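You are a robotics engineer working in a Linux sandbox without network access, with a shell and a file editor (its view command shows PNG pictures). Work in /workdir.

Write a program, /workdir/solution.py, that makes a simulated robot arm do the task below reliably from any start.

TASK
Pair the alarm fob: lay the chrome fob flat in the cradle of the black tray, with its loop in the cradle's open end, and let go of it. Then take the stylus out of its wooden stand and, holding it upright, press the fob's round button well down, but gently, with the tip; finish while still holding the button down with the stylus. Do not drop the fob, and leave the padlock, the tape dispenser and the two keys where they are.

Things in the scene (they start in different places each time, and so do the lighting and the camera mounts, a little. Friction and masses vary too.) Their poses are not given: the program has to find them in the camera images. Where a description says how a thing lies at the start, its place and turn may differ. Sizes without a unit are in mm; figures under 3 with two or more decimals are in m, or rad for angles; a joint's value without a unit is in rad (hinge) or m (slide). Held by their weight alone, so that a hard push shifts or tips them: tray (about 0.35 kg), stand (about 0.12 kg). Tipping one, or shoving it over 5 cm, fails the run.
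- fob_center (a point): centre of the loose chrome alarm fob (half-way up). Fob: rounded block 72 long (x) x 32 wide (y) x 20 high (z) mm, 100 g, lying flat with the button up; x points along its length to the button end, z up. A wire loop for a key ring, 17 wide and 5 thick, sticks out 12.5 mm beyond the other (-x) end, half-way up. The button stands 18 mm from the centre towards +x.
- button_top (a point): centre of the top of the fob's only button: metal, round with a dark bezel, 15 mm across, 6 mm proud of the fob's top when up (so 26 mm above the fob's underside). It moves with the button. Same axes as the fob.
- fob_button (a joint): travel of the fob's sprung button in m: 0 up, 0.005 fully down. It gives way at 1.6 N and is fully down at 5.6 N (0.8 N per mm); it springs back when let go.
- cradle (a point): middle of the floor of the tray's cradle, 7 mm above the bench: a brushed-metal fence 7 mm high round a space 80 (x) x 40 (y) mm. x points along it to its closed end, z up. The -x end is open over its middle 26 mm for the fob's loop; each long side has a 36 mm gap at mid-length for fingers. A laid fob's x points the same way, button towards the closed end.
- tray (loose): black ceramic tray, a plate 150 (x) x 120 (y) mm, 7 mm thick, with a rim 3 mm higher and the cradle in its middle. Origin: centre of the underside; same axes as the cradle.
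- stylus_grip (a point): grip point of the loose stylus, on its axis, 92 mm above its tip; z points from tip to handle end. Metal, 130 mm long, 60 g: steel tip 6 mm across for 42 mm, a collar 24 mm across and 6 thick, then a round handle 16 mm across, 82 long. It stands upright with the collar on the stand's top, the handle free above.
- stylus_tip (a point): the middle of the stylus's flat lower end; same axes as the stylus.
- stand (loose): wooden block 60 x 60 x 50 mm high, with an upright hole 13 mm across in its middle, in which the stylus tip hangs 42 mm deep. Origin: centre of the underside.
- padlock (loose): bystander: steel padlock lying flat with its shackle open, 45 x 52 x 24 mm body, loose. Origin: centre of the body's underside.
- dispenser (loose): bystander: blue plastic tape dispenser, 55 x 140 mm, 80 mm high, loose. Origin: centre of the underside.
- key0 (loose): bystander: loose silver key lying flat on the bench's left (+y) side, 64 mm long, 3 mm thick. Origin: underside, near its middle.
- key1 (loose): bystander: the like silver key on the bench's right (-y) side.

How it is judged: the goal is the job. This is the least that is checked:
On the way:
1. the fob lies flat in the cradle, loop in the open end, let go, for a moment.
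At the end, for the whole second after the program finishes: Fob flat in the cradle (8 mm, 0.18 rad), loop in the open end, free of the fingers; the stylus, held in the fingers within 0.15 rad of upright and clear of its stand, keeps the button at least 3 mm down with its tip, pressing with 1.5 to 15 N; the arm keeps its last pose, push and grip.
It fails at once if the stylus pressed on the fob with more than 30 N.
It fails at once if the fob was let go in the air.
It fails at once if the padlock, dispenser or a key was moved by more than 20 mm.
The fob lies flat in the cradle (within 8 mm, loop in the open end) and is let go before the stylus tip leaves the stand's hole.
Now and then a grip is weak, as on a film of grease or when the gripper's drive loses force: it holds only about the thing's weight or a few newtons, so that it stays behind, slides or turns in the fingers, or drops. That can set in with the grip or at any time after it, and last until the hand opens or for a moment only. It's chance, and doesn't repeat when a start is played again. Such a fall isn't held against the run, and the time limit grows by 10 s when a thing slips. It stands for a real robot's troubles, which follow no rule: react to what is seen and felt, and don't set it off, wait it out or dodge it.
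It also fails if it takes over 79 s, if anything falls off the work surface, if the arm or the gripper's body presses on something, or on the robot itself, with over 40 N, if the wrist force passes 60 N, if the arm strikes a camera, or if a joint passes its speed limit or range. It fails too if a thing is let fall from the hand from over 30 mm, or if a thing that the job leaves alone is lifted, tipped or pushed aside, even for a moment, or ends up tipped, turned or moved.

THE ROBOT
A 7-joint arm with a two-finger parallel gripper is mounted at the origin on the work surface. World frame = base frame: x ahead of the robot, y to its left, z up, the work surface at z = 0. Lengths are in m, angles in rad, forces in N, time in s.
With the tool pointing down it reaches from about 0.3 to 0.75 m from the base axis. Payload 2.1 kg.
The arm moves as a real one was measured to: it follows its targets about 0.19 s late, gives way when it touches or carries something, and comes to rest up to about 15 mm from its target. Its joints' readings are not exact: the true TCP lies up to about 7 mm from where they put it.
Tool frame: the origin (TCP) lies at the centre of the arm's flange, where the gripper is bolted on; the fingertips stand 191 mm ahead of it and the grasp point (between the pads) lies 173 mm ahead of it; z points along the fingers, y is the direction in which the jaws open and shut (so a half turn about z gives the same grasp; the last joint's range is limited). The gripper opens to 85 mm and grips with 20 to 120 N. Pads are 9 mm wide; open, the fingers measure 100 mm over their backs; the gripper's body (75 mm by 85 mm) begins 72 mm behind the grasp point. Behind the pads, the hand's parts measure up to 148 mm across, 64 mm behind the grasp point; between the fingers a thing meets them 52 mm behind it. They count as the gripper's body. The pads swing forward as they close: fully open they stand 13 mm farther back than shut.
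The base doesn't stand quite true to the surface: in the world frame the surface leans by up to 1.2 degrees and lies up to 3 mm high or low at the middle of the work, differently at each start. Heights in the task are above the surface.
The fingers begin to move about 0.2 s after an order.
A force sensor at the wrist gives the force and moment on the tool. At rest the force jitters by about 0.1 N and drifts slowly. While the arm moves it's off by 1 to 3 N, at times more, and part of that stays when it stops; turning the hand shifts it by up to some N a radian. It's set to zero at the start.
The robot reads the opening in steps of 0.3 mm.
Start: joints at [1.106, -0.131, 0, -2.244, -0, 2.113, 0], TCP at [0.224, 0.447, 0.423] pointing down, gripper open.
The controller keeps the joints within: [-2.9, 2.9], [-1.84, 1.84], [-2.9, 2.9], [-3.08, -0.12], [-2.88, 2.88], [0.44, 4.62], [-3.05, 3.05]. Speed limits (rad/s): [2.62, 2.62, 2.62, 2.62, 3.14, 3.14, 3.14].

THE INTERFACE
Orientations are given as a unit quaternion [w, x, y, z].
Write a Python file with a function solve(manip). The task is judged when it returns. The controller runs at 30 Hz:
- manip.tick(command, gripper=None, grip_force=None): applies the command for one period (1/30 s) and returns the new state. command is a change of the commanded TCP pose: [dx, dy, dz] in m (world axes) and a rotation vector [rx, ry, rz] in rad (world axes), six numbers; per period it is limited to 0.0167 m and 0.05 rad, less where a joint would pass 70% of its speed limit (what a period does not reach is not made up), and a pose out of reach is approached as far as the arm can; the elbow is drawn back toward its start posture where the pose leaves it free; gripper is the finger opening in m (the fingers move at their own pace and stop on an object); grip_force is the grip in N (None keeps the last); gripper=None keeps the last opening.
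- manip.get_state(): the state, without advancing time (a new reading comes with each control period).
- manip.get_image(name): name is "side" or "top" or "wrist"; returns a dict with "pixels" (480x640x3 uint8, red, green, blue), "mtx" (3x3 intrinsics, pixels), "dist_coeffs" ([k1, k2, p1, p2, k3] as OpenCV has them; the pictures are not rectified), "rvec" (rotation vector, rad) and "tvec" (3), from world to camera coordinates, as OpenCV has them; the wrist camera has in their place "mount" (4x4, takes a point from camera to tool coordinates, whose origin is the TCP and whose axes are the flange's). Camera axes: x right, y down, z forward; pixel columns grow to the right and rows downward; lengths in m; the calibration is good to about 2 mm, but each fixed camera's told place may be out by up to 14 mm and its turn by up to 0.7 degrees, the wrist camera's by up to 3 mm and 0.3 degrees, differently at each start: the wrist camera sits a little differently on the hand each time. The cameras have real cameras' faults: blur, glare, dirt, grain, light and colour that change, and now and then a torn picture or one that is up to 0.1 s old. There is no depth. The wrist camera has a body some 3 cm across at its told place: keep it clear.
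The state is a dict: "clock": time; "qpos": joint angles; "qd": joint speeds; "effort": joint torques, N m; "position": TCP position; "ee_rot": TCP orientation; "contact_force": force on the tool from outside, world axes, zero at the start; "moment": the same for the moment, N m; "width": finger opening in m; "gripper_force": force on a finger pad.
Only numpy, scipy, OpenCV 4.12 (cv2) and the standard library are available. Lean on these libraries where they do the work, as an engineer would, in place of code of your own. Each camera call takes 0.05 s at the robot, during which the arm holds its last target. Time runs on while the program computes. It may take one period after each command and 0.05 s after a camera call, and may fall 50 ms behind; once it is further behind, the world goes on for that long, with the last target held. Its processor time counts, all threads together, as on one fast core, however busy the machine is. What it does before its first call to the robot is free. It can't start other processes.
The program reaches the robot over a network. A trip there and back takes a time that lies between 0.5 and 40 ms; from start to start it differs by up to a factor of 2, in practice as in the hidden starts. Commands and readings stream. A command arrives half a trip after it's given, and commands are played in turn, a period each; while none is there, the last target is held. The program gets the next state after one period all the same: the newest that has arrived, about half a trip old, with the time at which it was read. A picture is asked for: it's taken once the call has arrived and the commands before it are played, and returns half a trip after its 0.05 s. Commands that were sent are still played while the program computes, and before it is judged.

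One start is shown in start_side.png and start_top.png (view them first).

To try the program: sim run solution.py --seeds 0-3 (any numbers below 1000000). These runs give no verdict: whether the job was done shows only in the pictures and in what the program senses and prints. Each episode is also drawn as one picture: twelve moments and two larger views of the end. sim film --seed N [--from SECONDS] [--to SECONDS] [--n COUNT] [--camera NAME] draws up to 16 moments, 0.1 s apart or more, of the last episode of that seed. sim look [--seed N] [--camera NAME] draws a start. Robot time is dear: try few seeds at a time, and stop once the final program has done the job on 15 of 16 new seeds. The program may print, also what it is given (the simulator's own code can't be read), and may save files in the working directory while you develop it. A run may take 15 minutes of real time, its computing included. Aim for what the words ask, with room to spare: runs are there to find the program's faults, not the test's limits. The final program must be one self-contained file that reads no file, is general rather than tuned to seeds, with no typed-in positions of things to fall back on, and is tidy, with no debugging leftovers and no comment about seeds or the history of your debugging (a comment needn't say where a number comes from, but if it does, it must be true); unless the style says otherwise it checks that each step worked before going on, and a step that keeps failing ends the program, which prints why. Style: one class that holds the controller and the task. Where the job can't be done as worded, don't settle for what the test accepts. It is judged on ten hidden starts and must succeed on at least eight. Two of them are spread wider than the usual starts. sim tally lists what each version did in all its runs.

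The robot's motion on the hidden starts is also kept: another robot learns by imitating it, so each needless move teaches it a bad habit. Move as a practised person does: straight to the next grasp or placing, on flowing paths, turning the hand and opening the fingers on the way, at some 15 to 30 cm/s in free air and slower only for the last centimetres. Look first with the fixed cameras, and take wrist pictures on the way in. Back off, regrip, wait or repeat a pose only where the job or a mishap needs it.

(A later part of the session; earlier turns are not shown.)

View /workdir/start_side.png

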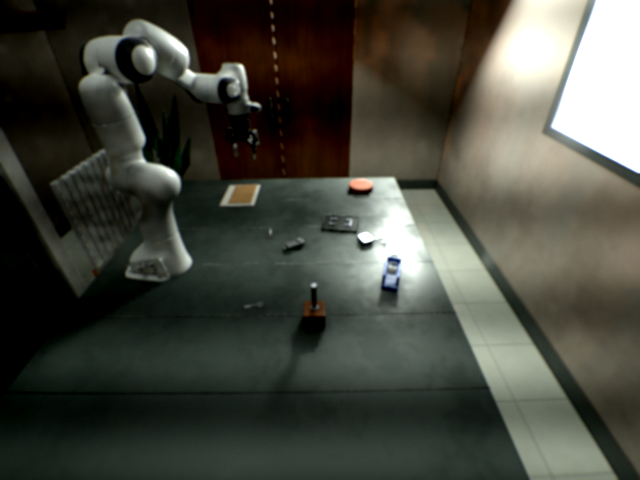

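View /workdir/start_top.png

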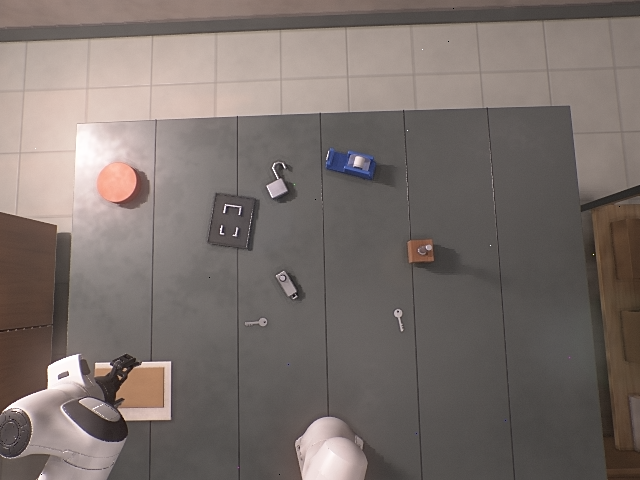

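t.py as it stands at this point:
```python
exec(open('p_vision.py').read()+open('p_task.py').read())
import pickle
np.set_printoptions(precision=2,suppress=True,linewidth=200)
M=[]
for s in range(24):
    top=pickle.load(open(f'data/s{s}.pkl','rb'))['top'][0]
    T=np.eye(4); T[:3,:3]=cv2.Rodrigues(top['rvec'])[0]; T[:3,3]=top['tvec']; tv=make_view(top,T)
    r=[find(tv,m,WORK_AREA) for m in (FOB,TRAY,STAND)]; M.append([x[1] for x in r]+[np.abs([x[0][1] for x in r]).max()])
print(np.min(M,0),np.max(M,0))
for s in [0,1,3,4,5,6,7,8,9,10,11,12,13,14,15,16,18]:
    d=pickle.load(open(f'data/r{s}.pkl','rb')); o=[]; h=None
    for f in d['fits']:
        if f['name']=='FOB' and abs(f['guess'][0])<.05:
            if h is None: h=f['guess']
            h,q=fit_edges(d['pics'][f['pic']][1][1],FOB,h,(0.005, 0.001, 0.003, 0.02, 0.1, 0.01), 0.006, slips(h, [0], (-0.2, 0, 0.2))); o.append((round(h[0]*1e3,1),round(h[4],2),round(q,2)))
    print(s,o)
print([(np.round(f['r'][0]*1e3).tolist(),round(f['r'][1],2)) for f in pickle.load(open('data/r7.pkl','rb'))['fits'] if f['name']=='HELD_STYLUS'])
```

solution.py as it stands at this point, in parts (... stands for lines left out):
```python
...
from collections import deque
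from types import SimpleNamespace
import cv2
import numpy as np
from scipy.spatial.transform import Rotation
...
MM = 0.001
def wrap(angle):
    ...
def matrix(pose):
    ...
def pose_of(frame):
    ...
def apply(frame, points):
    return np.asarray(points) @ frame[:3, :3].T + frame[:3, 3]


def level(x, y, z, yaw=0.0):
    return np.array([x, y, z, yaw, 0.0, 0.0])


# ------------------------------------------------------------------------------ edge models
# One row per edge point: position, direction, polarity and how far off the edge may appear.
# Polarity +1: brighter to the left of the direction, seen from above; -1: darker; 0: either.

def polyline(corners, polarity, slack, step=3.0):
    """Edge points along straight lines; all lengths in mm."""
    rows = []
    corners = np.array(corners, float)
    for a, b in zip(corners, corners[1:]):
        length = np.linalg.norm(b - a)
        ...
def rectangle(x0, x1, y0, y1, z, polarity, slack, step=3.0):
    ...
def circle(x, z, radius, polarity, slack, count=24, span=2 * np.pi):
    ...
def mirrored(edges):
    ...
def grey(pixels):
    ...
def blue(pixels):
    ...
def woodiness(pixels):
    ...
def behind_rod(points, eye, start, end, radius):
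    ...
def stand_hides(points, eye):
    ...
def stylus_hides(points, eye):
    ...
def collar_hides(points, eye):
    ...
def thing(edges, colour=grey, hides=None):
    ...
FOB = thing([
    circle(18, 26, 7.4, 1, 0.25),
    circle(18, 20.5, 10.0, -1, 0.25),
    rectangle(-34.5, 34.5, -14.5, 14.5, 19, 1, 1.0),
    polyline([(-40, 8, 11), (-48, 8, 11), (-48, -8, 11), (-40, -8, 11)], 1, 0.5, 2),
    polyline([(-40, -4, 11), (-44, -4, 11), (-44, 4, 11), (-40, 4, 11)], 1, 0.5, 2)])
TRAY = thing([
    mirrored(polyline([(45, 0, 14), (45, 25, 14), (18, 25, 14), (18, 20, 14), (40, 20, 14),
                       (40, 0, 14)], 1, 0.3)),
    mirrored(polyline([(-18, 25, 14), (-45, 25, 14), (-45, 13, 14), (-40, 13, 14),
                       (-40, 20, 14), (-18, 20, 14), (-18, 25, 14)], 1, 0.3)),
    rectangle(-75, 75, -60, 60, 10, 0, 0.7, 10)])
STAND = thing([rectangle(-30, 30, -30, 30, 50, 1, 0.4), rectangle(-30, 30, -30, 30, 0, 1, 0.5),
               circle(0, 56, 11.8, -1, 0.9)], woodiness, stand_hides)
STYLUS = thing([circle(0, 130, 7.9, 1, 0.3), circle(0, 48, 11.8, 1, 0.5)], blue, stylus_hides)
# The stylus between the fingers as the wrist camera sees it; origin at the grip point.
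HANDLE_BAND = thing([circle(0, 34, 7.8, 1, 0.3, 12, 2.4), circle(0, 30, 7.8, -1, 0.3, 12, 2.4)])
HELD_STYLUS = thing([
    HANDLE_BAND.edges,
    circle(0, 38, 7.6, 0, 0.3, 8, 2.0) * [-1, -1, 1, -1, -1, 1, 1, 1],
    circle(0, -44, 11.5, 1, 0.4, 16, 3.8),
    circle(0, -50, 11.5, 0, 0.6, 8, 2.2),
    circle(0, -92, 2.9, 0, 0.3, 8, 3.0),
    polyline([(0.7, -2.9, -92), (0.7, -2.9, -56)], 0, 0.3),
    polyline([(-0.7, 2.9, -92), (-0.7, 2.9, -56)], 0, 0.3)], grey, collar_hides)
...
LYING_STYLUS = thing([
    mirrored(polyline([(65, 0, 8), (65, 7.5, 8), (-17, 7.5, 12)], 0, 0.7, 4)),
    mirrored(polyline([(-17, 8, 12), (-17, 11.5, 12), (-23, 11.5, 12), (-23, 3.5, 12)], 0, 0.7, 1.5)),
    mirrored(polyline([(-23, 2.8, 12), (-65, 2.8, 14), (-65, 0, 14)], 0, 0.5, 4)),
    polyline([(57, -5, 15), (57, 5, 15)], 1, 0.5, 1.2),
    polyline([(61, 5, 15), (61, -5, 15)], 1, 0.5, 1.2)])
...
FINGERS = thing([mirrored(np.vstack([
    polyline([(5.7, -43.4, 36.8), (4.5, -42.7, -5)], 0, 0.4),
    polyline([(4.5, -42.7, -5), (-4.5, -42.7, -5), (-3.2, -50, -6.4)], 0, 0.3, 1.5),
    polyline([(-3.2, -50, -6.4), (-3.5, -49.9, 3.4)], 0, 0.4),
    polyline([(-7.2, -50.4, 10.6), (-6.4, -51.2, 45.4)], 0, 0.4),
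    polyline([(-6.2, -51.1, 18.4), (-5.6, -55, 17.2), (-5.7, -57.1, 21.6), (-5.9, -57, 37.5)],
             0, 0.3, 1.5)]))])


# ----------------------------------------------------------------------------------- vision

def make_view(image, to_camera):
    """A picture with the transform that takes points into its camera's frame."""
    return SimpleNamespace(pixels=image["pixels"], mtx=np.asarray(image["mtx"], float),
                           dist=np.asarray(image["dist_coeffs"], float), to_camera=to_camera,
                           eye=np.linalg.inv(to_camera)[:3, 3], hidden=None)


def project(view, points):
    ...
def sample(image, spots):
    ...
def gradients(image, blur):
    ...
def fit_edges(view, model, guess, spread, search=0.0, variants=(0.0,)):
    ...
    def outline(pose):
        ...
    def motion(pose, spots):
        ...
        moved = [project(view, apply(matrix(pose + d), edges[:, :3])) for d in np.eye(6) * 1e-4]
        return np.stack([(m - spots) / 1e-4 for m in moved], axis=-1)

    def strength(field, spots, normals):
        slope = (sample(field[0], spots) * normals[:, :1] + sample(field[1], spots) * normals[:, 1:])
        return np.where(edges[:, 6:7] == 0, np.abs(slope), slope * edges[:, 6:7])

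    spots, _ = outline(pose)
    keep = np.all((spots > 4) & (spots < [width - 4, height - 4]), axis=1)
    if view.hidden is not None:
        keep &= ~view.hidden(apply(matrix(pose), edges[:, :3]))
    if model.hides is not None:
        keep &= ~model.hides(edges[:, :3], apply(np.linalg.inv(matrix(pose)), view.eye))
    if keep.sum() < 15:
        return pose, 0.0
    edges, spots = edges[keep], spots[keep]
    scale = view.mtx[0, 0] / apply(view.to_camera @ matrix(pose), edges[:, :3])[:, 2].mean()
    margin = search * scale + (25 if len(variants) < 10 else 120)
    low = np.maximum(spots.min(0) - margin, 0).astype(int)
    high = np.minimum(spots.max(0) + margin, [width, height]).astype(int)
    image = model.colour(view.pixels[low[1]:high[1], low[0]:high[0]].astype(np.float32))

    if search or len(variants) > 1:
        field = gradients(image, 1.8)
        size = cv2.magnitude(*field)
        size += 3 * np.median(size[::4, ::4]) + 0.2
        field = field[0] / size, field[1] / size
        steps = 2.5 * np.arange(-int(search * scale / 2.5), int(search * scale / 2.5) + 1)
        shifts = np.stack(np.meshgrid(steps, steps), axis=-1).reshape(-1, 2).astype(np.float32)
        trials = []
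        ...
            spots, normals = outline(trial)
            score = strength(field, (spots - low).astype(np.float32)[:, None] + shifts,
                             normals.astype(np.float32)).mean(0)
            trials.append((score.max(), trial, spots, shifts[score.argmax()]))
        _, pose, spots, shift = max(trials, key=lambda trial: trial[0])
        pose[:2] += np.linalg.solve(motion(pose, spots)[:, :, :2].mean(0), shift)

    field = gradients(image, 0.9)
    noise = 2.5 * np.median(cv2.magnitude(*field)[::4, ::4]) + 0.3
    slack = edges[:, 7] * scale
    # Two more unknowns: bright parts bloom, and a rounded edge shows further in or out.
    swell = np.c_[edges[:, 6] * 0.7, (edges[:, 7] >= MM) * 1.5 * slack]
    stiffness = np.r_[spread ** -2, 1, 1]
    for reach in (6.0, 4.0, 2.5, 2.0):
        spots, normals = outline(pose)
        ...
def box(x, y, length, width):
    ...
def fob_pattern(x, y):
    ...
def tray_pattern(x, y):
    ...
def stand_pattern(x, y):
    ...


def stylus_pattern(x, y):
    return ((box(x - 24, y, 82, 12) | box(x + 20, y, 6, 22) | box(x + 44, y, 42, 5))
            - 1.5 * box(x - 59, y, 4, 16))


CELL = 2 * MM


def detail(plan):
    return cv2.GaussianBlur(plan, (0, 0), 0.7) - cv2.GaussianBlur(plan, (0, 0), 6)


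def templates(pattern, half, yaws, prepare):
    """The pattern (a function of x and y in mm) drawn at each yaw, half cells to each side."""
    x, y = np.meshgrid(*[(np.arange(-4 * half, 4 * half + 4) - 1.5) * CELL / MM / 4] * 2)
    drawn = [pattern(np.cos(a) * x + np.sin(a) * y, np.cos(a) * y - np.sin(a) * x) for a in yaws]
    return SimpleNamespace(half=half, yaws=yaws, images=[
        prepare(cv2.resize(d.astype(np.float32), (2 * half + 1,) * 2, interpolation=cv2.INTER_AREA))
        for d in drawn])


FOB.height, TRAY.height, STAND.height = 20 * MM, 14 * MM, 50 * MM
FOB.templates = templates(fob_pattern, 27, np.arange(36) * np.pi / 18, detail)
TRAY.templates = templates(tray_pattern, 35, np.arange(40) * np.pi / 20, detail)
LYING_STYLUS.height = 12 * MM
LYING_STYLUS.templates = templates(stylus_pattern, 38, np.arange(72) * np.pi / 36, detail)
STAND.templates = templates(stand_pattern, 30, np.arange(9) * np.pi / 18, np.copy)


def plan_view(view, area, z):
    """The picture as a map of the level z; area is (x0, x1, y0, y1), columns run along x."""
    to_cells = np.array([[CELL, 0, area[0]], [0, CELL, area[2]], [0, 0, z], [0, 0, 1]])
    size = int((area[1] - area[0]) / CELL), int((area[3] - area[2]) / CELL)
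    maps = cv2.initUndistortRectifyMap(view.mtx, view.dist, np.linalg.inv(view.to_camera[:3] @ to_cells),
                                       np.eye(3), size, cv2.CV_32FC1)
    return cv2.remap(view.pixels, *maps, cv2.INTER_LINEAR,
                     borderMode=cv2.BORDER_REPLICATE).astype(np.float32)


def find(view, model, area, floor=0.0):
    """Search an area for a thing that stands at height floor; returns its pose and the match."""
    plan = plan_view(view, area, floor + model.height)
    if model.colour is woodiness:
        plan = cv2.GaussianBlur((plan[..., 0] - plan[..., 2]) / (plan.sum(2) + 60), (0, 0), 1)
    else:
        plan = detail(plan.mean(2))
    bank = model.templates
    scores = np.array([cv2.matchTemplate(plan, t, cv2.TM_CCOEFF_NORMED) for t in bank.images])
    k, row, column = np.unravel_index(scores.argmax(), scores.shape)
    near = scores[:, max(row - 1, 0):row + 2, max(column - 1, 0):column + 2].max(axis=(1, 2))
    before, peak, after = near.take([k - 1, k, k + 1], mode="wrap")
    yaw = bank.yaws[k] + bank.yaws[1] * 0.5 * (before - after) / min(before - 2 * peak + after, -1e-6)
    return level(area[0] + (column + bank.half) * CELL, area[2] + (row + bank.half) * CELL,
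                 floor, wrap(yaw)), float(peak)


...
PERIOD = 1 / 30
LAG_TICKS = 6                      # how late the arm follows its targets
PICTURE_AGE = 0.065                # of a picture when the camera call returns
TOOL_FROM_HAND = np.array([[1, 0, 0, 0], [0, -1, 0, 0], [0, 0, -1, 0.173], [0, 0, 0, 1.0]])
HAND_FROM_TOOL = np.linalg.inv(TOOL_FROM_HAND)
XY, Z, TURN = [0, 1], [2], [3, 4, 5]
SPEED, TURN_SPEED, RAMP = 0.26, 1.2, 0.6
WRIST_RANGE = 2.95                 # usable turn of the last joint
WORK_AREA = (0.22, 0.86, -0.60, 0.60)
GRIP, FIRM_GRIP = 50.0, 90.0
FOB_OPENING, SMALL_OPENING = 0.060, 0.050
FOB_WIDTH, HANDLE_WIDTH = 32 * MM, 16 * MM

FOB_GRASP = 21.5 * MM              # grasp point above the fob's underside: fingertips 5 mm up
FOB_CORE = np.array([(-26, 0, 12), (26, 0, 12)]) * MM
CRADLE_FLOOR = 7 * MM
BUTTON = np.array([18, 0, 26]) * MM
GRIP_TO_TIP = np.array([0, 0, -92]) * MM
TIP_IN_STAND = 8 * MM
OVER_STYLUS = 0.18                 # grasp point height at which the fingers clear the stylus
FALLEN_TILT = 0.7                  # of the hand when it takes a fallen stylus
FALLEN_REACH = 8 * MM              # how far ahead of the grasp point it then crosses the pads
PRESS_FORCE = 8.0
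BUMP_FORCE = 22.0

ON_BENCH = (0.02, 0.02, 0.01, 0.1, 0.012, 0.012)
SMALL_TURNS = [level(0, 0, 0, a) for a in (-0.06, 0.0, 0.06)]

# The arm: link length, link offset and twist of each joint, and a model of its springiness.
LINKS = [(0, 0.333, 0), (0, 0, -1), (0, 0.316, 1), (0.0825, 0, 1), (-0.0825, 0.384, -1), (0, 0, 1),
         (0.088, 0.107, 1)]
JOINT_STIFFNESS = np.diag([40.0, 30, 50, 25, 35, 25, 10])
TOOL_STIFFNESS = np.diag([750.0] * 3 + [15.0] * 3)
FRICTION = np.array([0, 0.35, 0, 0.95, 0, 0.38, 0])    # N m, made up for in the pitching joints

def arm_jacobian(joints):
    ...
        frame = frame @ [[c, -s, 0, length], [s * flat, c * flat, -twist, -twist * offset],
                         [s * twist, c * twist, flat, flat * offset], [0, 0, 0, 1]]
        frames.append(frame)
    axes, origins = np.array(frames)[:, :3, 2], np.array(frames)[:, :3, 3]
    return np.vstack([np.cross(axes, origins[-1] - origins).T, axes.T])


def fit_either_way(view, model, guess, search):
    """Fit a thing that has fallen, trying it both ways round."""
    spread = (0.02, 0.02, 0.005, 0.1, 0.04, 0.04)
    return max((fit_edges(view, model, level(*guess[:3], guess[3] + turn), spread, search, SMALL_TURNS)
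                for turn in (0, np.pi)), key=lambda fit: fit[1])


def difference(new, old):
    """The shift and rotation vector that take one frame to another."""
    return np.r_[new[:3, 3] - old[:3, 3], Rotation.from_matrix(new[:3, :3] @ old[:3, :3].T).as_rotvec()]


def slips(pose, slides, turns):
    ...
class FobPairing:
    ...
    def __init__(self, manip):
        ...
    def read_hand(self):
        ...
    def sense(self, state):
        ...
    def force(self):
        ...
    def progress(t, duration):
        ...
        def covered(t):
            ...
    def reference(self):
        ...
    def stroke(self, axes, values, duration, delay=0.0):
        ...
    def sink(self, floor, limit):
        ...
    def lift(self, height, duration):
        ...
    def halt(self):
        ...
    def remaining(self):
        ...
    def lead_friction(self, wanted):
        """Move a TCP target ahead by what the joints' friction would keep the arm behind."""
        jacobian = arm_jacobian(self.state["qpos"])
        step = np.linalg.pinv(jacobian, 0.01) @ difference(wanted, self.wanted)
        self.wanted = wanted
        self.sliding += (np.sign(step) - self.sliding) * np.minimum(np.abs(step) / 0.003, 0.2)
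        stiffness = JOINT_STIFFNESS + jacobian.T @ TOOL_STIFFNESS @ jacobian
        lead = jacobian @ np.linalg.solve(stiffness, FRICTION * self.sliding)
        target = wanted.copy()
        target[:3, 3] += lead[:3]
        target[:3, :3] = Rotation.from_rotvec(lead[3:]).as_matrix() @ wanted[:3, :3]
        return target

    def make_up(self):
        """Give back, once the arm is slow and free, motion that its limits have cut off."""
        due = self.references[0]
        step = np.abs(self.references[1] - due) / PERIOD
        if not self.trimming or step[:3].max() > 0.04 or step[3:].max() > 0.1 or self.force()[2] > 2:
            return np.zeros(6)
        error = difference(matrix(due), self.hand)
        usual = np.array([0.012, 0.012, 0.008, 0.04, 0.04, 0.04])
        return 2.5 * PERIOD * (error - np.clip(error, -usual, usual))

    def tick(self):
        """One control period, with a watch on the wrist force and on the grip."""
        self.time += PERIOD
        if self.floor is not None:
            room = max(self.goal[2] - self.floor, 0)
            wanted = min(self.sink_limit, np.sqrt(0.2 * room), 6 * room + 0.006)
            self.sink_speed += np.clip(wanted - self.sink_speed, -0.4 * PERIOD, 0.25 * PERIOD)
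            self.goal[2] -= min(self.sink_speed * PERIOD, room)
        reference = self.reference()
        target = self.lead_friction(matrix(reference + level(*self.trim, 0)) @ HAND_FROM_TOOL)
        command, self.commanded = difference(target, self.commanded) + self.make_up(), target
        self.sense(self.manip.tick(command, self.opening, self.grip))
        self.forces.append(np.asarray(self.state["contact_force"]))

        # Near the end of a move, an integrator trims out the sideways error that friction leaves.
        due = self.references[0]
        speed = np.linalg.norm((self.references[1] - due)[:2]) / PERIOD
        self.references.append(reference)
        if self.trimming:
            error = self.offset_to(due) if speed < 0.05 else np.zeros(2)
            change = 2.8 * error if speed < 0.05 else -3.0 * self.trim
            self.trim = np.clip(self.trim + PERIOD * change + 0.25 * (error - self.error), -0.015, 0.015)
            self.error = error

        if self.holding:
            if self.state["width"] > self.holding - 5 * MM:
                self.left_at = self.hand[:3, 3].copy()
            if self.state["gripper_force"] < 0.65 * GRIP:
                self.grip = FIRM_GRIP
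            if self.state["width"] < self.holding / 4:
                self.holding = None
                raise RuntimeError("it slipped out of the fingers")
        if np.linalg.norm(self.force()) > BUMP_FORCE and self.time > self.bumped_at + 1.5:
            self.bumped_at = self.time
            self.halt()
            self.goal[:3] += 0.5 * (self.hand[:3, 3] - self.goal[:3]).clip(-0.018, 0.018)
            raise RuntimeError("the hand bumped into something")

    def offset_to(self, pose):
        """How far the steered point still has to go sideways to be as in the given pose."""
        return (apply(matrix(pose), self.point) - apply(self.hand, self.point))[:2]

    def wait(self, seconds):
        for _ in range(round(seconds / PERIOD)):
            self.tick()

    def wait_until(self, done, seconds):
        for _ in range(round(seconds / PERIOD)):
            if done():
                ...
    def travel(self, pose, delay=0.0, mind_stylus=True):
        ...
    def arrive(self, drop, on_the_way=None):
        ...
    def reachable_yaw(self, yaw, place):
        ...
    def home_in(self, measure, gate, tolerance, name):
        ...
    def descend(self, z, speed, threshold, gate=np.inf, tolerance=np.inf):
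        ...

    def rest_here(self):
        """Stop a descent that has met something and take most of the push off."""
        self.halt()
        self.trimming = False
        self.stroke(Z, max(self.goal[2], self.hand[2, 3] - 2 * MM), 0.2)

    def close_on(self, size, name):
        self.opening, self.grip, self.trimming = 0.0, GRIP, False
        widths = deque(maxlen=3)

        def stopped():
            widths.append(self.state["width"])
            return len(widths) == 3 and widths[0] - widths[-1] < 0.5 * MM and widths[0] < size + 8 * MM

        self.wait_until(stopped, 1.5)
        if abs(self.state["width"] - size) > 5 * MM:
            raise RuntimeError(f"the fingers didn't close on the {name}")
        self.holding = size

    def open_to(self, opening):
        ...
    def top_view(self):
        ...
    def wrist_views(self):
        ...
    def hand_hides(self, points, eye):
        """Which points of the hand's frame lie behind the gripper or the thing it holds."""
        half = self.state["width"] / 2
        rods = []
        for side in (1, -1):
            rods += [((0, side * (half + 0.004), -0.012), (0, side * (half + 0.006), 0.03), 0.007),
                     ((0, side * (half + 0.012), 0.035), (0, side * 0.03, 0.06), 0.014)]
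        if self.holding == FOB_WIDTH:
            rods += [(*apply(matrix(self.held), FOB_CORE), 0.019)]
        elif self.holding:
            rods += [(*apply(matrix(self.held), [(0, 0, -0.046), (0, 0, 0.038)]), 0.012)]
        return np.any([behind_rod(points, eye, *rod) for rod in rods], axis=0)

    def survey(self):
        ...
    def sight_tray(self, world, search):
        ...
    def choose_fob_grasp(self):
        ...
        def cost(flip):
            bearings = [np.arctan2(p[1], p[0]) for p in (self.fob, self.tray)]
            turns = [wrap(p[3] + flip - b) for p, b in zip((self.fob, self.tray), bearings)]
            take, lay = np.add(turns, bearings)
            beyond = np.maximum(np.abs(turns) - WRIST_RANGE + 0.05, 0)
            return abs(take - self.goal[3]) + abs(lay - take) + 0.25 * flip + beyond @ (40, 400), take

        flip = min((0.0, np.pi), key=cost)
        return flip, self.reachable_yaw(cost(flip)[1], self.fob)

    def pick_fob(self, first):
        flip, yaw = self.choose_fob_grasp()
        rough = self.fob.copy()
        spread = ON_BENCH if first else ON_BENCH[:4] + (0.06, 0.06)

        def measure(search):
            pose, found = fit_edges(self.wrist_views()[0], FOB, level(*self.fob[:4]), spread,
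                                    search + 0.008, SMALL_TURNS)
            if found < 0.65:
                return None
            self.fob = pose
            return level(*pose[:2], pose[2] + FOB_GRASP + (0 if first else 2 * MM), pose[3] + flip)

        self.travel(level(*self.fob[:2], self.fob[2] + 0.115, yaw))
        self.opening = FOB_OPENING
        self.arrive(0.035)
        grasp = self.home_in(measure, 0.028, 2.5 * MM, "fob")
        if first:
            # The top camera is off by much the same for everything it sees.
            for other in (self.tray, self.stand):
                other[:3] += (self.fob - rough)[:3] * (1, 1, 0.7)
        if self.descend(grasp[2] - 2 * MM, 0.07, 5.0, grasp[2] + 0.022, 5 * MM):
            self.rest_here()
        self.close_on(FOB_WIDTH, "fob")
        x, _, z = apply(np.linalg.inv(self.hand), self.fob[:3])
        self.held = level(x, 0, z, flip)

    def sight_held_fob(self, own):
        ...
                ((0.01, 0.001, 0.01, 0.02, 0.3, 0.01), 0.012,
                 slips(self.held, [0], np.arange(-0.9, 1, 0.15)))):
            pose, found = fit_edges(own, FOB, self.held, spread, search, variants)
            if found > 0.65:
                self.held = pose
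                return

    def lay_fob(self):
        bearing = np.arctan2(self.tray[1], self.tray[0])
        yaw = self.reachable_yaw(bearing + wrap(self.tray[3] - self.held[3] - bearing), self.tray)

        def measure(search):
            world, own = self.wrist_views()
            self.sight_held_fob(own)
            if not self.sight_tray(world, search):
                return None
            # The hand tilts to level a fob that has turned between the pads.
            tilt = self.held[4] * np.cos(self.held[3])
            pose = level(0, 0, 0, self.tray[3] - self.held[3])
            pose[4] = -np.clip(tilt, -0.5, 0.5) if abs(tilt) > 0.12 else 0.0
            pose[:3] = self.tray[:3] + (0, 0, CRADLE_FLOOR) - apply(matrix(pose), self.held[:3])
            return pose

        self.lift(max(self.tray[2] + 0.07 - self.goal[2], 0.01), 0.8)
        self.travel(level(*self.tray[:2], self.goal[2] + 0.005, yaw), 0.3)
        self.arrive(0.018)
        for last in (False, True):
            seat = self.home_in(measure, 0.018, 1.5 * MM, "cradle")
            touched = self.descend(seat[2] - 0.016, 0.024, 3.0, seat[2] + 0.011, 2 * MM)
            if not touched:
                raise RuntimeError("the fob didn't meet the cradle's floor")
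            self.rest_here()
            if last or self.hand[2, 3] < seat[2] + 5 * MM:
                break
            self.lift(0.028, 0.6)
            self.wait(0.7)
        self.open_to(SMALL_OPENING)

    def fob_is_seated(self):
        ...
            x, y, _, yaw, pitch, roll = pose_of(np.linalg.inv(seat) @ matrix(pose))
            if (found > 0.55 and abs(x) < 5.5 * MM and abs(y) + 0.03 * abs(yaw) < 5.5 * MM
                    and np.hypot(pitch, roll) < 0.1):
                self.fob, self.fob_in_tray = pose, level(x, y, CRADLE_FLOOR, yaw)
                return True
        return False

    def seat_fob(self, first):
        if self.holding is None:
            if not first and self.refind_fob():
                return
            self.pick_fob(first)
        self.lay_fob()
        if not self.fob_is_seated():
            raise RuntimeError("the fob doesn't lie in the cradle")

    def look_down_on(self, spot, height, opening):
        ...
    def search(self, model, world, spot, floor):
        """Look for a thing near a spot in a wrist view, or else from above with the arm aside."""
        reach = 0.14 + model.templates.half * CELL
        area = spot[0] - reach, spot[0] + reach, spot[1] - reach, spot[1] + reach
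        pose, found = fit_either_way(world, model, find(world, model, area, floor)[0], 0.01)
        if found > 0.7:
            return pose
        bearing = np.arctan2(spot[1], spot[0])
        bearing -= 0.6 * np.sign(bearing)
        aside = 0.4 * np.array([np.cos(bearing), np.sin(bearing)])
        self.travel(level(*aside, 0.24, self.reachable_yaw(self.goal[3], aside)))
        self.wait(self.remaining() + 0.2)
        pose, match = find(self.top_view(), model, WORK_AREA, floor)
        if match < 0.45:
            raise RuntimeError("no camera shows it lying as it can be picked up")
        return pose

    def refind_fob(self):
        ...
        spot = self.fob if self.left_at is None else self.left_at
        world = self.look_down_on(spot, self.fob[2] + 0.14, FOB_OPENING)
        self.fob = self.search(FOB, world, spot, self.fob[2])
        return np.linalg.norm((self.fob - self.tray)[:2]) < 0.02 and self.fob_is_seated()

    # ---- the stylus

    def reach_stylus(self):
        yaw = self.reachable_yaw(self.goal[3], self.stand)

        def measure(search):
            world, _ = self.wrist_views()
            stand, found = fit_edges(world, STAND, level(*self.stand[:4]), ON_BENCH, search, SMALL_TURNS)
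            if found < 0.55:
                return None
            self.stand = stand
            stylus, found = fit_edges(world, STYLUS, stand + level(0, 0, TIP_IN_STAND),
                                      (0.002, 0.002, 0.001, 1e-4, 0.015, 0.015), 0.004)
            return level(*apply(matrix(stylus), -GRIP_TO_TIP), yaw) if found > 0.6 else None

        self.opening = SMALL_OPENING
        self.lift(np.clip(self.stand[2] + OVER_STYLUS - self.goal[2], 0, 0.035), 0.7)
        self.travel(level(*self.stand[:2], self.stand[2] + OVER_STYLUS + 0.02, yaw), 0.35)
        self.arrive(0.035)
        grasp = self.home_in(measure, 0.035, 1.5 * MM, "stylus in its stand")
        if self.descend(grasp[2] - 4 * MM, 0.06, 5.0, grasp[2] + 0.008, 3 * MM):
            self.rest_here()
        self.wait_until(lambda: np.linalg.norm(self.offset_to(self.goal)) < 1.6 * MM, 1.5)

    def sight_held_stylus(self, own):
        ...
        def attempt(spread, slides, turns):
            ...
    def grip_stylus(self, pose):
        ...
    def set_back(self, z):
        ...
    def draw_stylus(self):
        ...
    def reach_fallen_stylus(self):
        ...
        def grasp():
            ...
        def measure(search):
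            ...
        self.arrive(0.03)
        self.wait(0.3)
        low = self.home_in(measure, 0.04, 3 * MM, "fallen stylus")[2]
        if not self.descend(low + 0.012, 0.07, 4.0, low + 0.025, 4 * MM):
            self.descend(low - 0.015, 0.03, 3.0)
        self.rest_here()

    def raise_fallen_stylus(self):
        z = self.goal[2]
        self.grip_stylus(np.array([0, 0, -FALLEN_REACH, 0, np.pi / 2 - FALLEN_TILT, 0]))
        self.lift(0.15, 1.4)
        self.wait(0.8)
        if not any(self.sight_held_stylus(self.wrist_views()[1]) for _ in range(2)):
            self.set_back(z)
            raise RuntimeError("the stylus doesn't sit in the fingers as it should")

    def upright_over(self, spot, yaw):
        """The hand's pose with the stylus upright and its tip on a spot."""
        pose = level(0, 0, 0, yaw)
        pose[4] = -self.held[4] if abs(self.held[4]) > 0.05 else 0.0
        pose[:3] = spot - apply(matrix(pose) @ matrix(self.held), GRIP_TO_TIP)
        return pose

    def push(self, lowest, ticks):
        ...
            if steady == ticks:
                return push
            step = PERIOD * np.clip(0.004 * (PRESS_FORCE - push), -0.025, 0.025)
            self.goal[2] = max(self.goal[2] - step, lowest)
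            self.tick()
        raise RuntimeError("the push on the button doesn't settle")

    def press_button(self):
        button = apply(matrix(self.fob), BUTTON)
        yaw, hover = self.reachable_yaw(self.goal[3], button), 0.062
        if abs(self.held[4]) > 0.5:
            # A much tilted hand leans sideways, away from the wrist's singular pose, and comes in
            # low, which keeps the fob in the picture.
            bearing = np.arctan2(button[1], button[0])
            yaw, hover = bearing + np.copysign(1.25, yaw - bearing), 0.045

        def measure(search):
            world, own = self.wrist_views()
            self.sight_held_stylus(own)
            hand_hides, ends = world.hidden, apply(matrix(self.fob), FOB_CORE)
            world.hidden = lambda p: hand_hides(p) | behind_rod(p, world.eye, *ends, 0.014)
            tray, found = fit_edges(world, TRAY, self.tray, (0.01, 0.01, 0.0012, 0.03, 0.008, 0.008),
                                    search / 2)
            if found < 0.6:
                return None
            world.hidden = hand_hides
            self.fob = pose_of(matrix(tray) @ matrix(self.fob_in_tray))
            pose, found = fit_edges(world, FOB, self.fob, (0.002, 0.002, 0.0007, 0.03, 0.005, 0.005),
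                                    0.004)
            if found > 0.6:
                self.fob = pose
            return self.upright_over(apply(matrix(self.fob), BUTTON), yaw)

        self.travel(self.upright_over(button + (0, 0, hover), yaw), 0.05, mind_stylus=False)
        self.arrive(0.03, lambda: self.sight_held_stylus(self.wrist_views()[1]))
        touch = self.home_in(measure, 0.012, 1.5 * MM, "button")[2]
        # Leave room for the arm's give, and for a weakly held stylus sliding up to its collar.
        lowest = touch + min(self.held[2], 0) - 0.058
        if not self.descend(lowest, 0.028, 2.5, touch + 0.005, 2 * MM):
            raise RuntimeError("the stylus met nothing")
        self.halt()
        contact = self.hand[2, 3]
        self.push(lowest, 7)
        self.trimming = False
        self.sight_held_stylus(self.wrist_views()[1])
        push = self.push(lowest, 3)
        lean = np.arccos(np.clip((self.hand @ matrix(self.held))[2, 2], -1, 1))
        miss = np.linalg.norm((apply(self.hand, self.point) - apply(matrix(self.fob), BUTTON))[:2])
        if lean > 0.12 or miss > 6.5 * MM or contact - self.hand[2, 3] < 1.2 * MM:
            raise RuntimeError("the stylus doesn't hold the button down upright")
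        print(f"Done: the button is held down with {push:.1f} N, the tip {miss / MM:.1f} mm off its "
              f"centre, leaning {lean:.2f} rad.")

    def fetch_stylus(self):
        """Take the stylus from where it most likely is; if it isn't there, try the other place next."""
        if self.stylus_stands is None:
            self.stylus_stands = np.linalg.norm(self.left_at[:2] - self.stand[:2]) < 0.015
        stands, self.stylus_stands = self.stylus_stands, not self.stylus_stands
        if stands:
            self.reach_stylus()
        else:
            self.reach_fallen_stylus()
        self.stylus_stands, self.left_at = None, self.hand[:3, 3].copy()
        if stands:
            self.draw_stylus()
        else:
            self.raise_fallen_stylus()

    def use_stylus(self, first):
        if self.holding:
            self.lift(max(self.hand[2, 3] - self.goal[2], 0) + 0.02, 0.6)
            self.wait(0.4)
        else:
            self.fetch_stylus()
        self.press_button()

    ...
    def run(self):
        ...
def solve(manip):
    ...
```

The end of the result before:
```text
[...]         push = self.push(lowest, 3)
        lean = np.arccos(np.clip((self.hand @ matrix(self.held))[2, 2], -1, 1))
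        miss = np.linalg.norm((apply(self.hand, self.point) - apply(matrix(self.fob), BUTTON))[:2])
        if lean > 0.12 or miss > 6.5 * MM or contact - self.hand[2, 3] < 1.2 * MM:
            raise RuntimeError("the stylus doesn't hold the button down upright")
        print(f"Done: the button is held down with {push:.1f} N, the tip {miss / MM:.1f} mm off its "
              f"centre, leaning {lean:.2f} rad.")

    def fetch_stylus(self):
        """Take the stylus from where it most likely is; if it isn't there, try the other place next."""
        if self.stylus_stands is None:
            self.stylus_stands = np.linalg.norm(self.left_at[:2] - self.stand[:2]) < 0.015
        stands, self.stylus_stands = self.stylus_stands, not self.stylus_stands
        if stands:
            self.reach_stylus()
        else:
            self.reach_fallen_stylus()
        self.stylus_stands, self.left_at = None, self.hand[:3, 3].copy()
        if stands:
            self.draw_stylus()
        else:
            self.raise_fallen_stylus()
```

```bash
cd /workdir; python3 - <<'E'
import re
v=open('p_vision.py').read(); s=open('p_task.py').read()
def cut(s,name):
    a=s.index("def "+name+"("); b=s.index("\n\n\n",a)+3
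    return s[:a]+s[b:], s[a:b]
s,d=cut(s,"difference"); s,sl=cut(s,"slips"); s,fe=cut(s,"fit_either_way")
v=v.replace("\n\n\n# ------------------------------------------------------------------------------ edge models","\n\n\n"+d+sl+'''def beyond(value, band):
    """The part of a value that lies outside plus or minus band."""
    return value - np.clip(value, -band, band)


# ------------------------------------------------------------------------------ edge models''')
s=s.replace('''ON_BENCH = (0.02, 0.02, 0.01, 0.1, 0.012, 0.012)
SMALL_TURNS = [level(0, 0, 0, a) for a in (-0.06, 0.0, 0.06)]

''','')
v=v.replace("def make_view(",'''ON_BENCH = (0.02, 0.02, 0.01, 0.1, 0.012, 0.012)    # how far off a rough pose on the bench may be
SMALL_TURNS = [level(0, 0, 0, a) for a in (-0.06, 0.0, 0.06)]
CELL = 2 * MM                                       # of the maps that are searched for things


def make_view(''').replace("CELL = 2 * MM\n\n\ndef detail","def detail")
v=v.replace("def box(",fe+"def box(")
a=v.index("FOB.height"); b=v.index("def plan_view")
v=v[:a]+'''FOB.templates = templates(fob_pattern, 20 * MM, 27, np.arange(36) * np.pi / 18, detail)
TRAY.templates = templates(tray_pattern, 14 * MM, 35, np.arange(40) * np.pi / 20, detail)
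STAND.templates = templates(stand_pattern, 50 * MM, 30, np.arange(9) * np.pi / 18, np.copy)
LYING_STYLUS.templates = templates(stylus_pattern, 12 * MM, 38, np.arange(72) * np.pi / 36, detail)


'''+v[b:]
v=v.replace("def templates(pattern, half,","def templates(pattern, height, half,").replace("SimpleNamespace(half=half,","SimpleNamespace(height=height, half=half,").replace("model.height","model.templates.height")
v=v.replace('''    """The pattern (a function of x and y in mm) drawn at each yaw, half cells to each side."""''','''    """A pattern (a function of x and y in mm, seen at some height) drawn at each yaw."""''')
v=v.replace("    spots, _ = outline(pose)\n    keep","    # Keep the edges that can be seen, and the part of the picture around them.\n    spots, _ = outline(pose)\n    keep")
v=v.replace("    if search or len(variants) > 1:\n","    # Coarse: the variant and the shift in the picture that lay most edges on gradients.\n    if search or len(variants) > 1:\n")
v=v.replace("    field = gradients(image, 0.9)\n","    # Fine: find each edge along its normal, then solve for the pose by robust least squares.\n    field = gradients(image, 0.9)\n")
v=v.replace("""# One row per edge point: position, direction, polarity and how far off the edge may appear.
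""","""# One row per edge point: position, direction, polarity and slack (how far off it may appear).
""")
v=v.replace("# The stylus between the fingers as the wrist camera sees it; origin at the grip point.","# The stylus between the fingers as the wrist camera sees it, and the dark band near the end of\n# its handle; origin at the grip point.")
a=s.index("    def tick(self):"); b=s.index("    def offset_to")
s=s[:a]+'''    def tick(self):
        """One control period."""
        self.time += PERIOD
        if self.floor is not None:
            room = max(self.goal[2] - self.floor, 0)
            speed = min(self.sink_limit, np.sqrt(0.2 * room), 6 * room + 0.006)
            self.sink_speed += np.clip(speed - self.sink_speed, -0.4 * PERIOD, 0.25 * PERIOD)
            self.goal[2] -= min(self.sink_speed * PERIOD, room)
        reference = self.reference()
        target = self.lead_friction(matrix(reference + level(*self.trim, 0)) @ HAND_FROM_TOOL)
        command, self.commanded = difference(target, self.commanded) + self.make_up(), target
        self.sense(self.manip.tick(command, self.opening, self.grip))
        self.forces.append(np.asarray(self.state["contact_force"]))
        if self.trimming:
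            self.update_trim()
        self.references.append(reference)
        self.watch()

    def update_trim(self):
        """Near the end of a move, trim out the remaining sideways error by PI control."""
        due = self.references[0]
        slow = np.linalg.norm((self.references[1] - due)[:2]) / PERIOD < 0.05
        error = self.offset_to(due) if slow else np.zeros(2)
        rate = 2.8 * error if slow else -3.0 * self.trim
        self.trim = np.clip(self.trim + PERIOD * rate + 0.25 * (error - self.error), -0.015, 0.015)
        self.error = error

    def watch(self):
        """Tighten a grip that weakens; break off if the thing is lost or the hand bumps."""
        if self.holding:
            if self.state["width"] > self.holding - 5 * MM:
                self.left_at = self.hand[:3, 3].copy()
            if self.state["gripper_force"] < 0.65 * GRIP:
                self.grip = FIRM_GRIP
            if self.state["width"] < self.holding / 4:
                self.holding = None
                raise RuntimeError("it slipped out of the fingers")
        if np.linalg.norm(self.force()) > BUMP_FORCE and self.time > self.bumped_at + 1.5:
            self.bumped_at = self.time
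            self.halt()
            self.goal[:3] += 0.5 * (self.hand[:3, 3] - self.goal[:3]).clip(-0.018, 0.018)
            raise RuntimeError("the hand bumped into something")

'''+s[b:]
s=s.replace("(error - np.clip(error, -usual, usual))","beyond(error, usual)")
s=s.replace("beyond = np.maximum(np.abs(turns) - WRIST_RANGE + 0.05, 0)","excess = np.abs(beyond(np.array(turns), WRIST_RANGE - 0.05))").replace("+ beyond @","+ excess @")
s=s.replace("-np.clip(tilt, -0.5, 0.5) if abs(tilt) > 0.12 else 0.0","-np.clip(beyond(tilt, 0.08), -0.5, 0.5)").replace("-self.held[4] if abs(self.held[4]) > 0.05 else 0.0","-beyond(self.held[4], 0.03)")
s=s.replace('''        if self.stylus_stands is None:
            self.stylus_stands =''','''        if self.gripped is None:
            self.stylus_stands = True
        elif self.stylus_stands is None:
            self.stylus_stands =''')
for name,doc in [("pick_fob(self, first)","Go to the fob and grip it across its middle."),("lay_fob(self)","Carry the fob to the cradle, set it down and let go."),("seat_fob(self, first)","First half of the job; a later try goes on from wherever the fob is now."),("reach_stylus(self)","Bring the open fingers round the handle of the standing stylus."),("raise_fallen_stylus(self)","Grip and lift the lying stylus; put it back unless it is seen to sit as expected."),("press_button(self)","Carry the stylus to the button, press it down and check the result."),("use_stylus(self, first)","Second half of the job; a later try goes on from wherever the stylus is now."),("close_on(self, size, name)","Shut the fingers and check that they stop on something of the given size.")]:
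    s=s.replace("    def %s:\n"%name,'    def %s:\n        """%s"""\n'%(name,doc))
s=s.replace("            self.lift(0.028, 0.6)\n","            # Stopped too high: the fob has met the fence.\n            self.lift(0.028, 0.6)\n")
s=s.replace("        if self.holding:\n            self.lift(max(self.hand","        if self.holding and not first:\n            self.lift(max(self.hand")
s=s.replace("FOB_CORE = np.array([(-26, 0, 12), (26, 0, 12)]) * MM","FOB_CORE = np.array([(-26, 0, 12), (26, 0, 12)]) * MM    # a rod along it, for what it hides")
open('p_vision.py','w').write(v); open('p_task.py','w').write(s)
E
cat p_vision.py p_task.py | grep -v '#DBG' > solution.py; awk 'length>110' solution.py; grep -n 'DEBUG\|note(' solution.py; tail -45 solution.py; sim run solution.py --seeds 100-107
```

```text
        if self.gripped is None:
            self.stylus_stands = True
        elif self.stylus_stands is None:
            self.stylus_stands = np.linalg.norm(self.left_at[:2] - self.stand[:2]) < 0.015
        stands, self.stylus_stands = self.stylus_stands, not self.stylus_stands
        if stands:
            self.reach_stylus()
        else:
            self.reach_fallen_stylus()
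        self.stylus_stands, self.left_at = None, self.hand[:3, 3].copy()
        if stands:
            self.draw_stylus()
        else:
            self.raise_fallen_stylus()

    def use_stylus(self, first):
        """Second half of the job; a later try goes on from wherever the stylus is now."""
        if self.holding and not first:
            self.lift(max(self.hand[2, 3] - self.goal[2], 0) + 0.02, 0.6)
            self.wait(0.4)
        else:
            self.fetch_stylus()
        self.press_button()

    # ---- the whole job

    def run(self):
        self.survey()
        for step in (self.seat_fob, self.use_stylus):
            for attempt in range(4):
                try:
                    step(first=attempt == 0)
                    break
                except RuntimeError as mishap:
                    print(f"{self.state['clock']:.1f} s, {step.__name__}: {mishap}")
                    self.halt()
            else:
                raise RuntimeError(f"{step.__name__} keeps failing")


def solve(manip):
    try:
        FobPairing(manip).run()
    except RuntimeError as reason:
        print("Stopped:", reason)
seed 100: ran (22.12 s, 0.24 s of it while the program computed)
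  peaks (forces smoothed over 0.04 s; joint_speed as a share of its limit): {'wrist_N': 8.79, 'joint_speed': 0.34}
  printed:
    Done: the button is held down with 8.1 N, the tip 2.0 mm off its centre, leaning 0.01 rad.
seed 101: ran (24.33 s, 0.23 s of it while the program computed)
  peaks (forces smoothed over 0.04 s; joint_speed as a share of its limit): {'wrist_N': 9.12, 'joint_speed': 0.33}
  printed:
    Done: the button is held down with 8.0 N, the tip 2.1 mm off its centre, leaning 0.03 rad.
seed 102: ran (24.37 s, 0.24 s of it while the program computed)
  peaks (forces smoothed over 0.04 s; joint_speed as a share of its limit): {'wrist_N': 9.51, 'joint_speed': 0.31}
  printed:
    Done: the button is held down with 7.9 N, the tip 2.2 mm off its centre, leaning 0.03 rad.
seed 103: ran (21.52 s, 0.28 s of it while the program computed)
  peaks (forces smoothed over 0.04 s; joint_speed as a share of its limit): {'wrist_N': 7.98, 'joint_speed': 0.32}
  printed:
    Done: the button is held down with 8.0 N, the tip 3.6 mm off its centre, leaning 0.04 rad.
seed 104: ran (21.66 s, 0.2 s of it while the program computed)
  peaks (forces smoothed over 0.04 s; joint_speed as a share of its limit): {'wrist_N': 8.04, 'joint_speed': 0.34}
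  printed:
    Done: the button is held down with 8.4 N, the tip 2.4 mm off its centre, leaning 0.02 rad.
seed 105: ran (20.42 s, 0.2 s of it while the program computed)
  peaks (forces smoothed over 0.04 s; joint_speed as a share of its limit): {'wrist_N': 8.65, 'joint_speed': 0.35}
  printed:
    Done: the button is held down with 8.3 N, the tip 1.9 mm off its centre, leaning 0.01 rad.
seed 106: ran (21.95 s, 0.23 s of it while the program computed)
  peaks (forces smoothed over 0.04 s; joint_speed as a share of its limit): {'wrist_N': 10.03, 'joint_speed': 0.48}
  printed:
    Done: the button is held down with 9.0 N, the tip 1.8 mm off its centre, leaning 0.02 rad.
seed 107: ran (21.39 s, 0.21 s of it while the program computed)
  peaks (forces smoothed over 0.04 s; joint_speed as a share of its limit): {'wrist_N': 9.57, 'joint_speed': 0.29}
  printed:
    Done: the button is held down with 8.7 N, the tip 1.7 mm off its centre, leaning 0.00 rad.
seed 100 drawn, picture: /workdir/pics/film_78_100.png
seed 101 drawn, picture: /workdir/pics/film_78_101.png
seed 102 drawn, picture: /workdir/pics/film_78_102.png
seed 103 drawn, picture: /workdir/pics/film_78_103.png
seed 104 drawn, picture: /workdir/pics/film_78_104.png
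seed 105 drawn, picture: /workdir/pics/film_78_105.png
seed 106 drawn, picture: /workdir/pics/film_78_106.png
seed 107 drawn, picture: /workdir/pics/film_78_107.png
8 run
```

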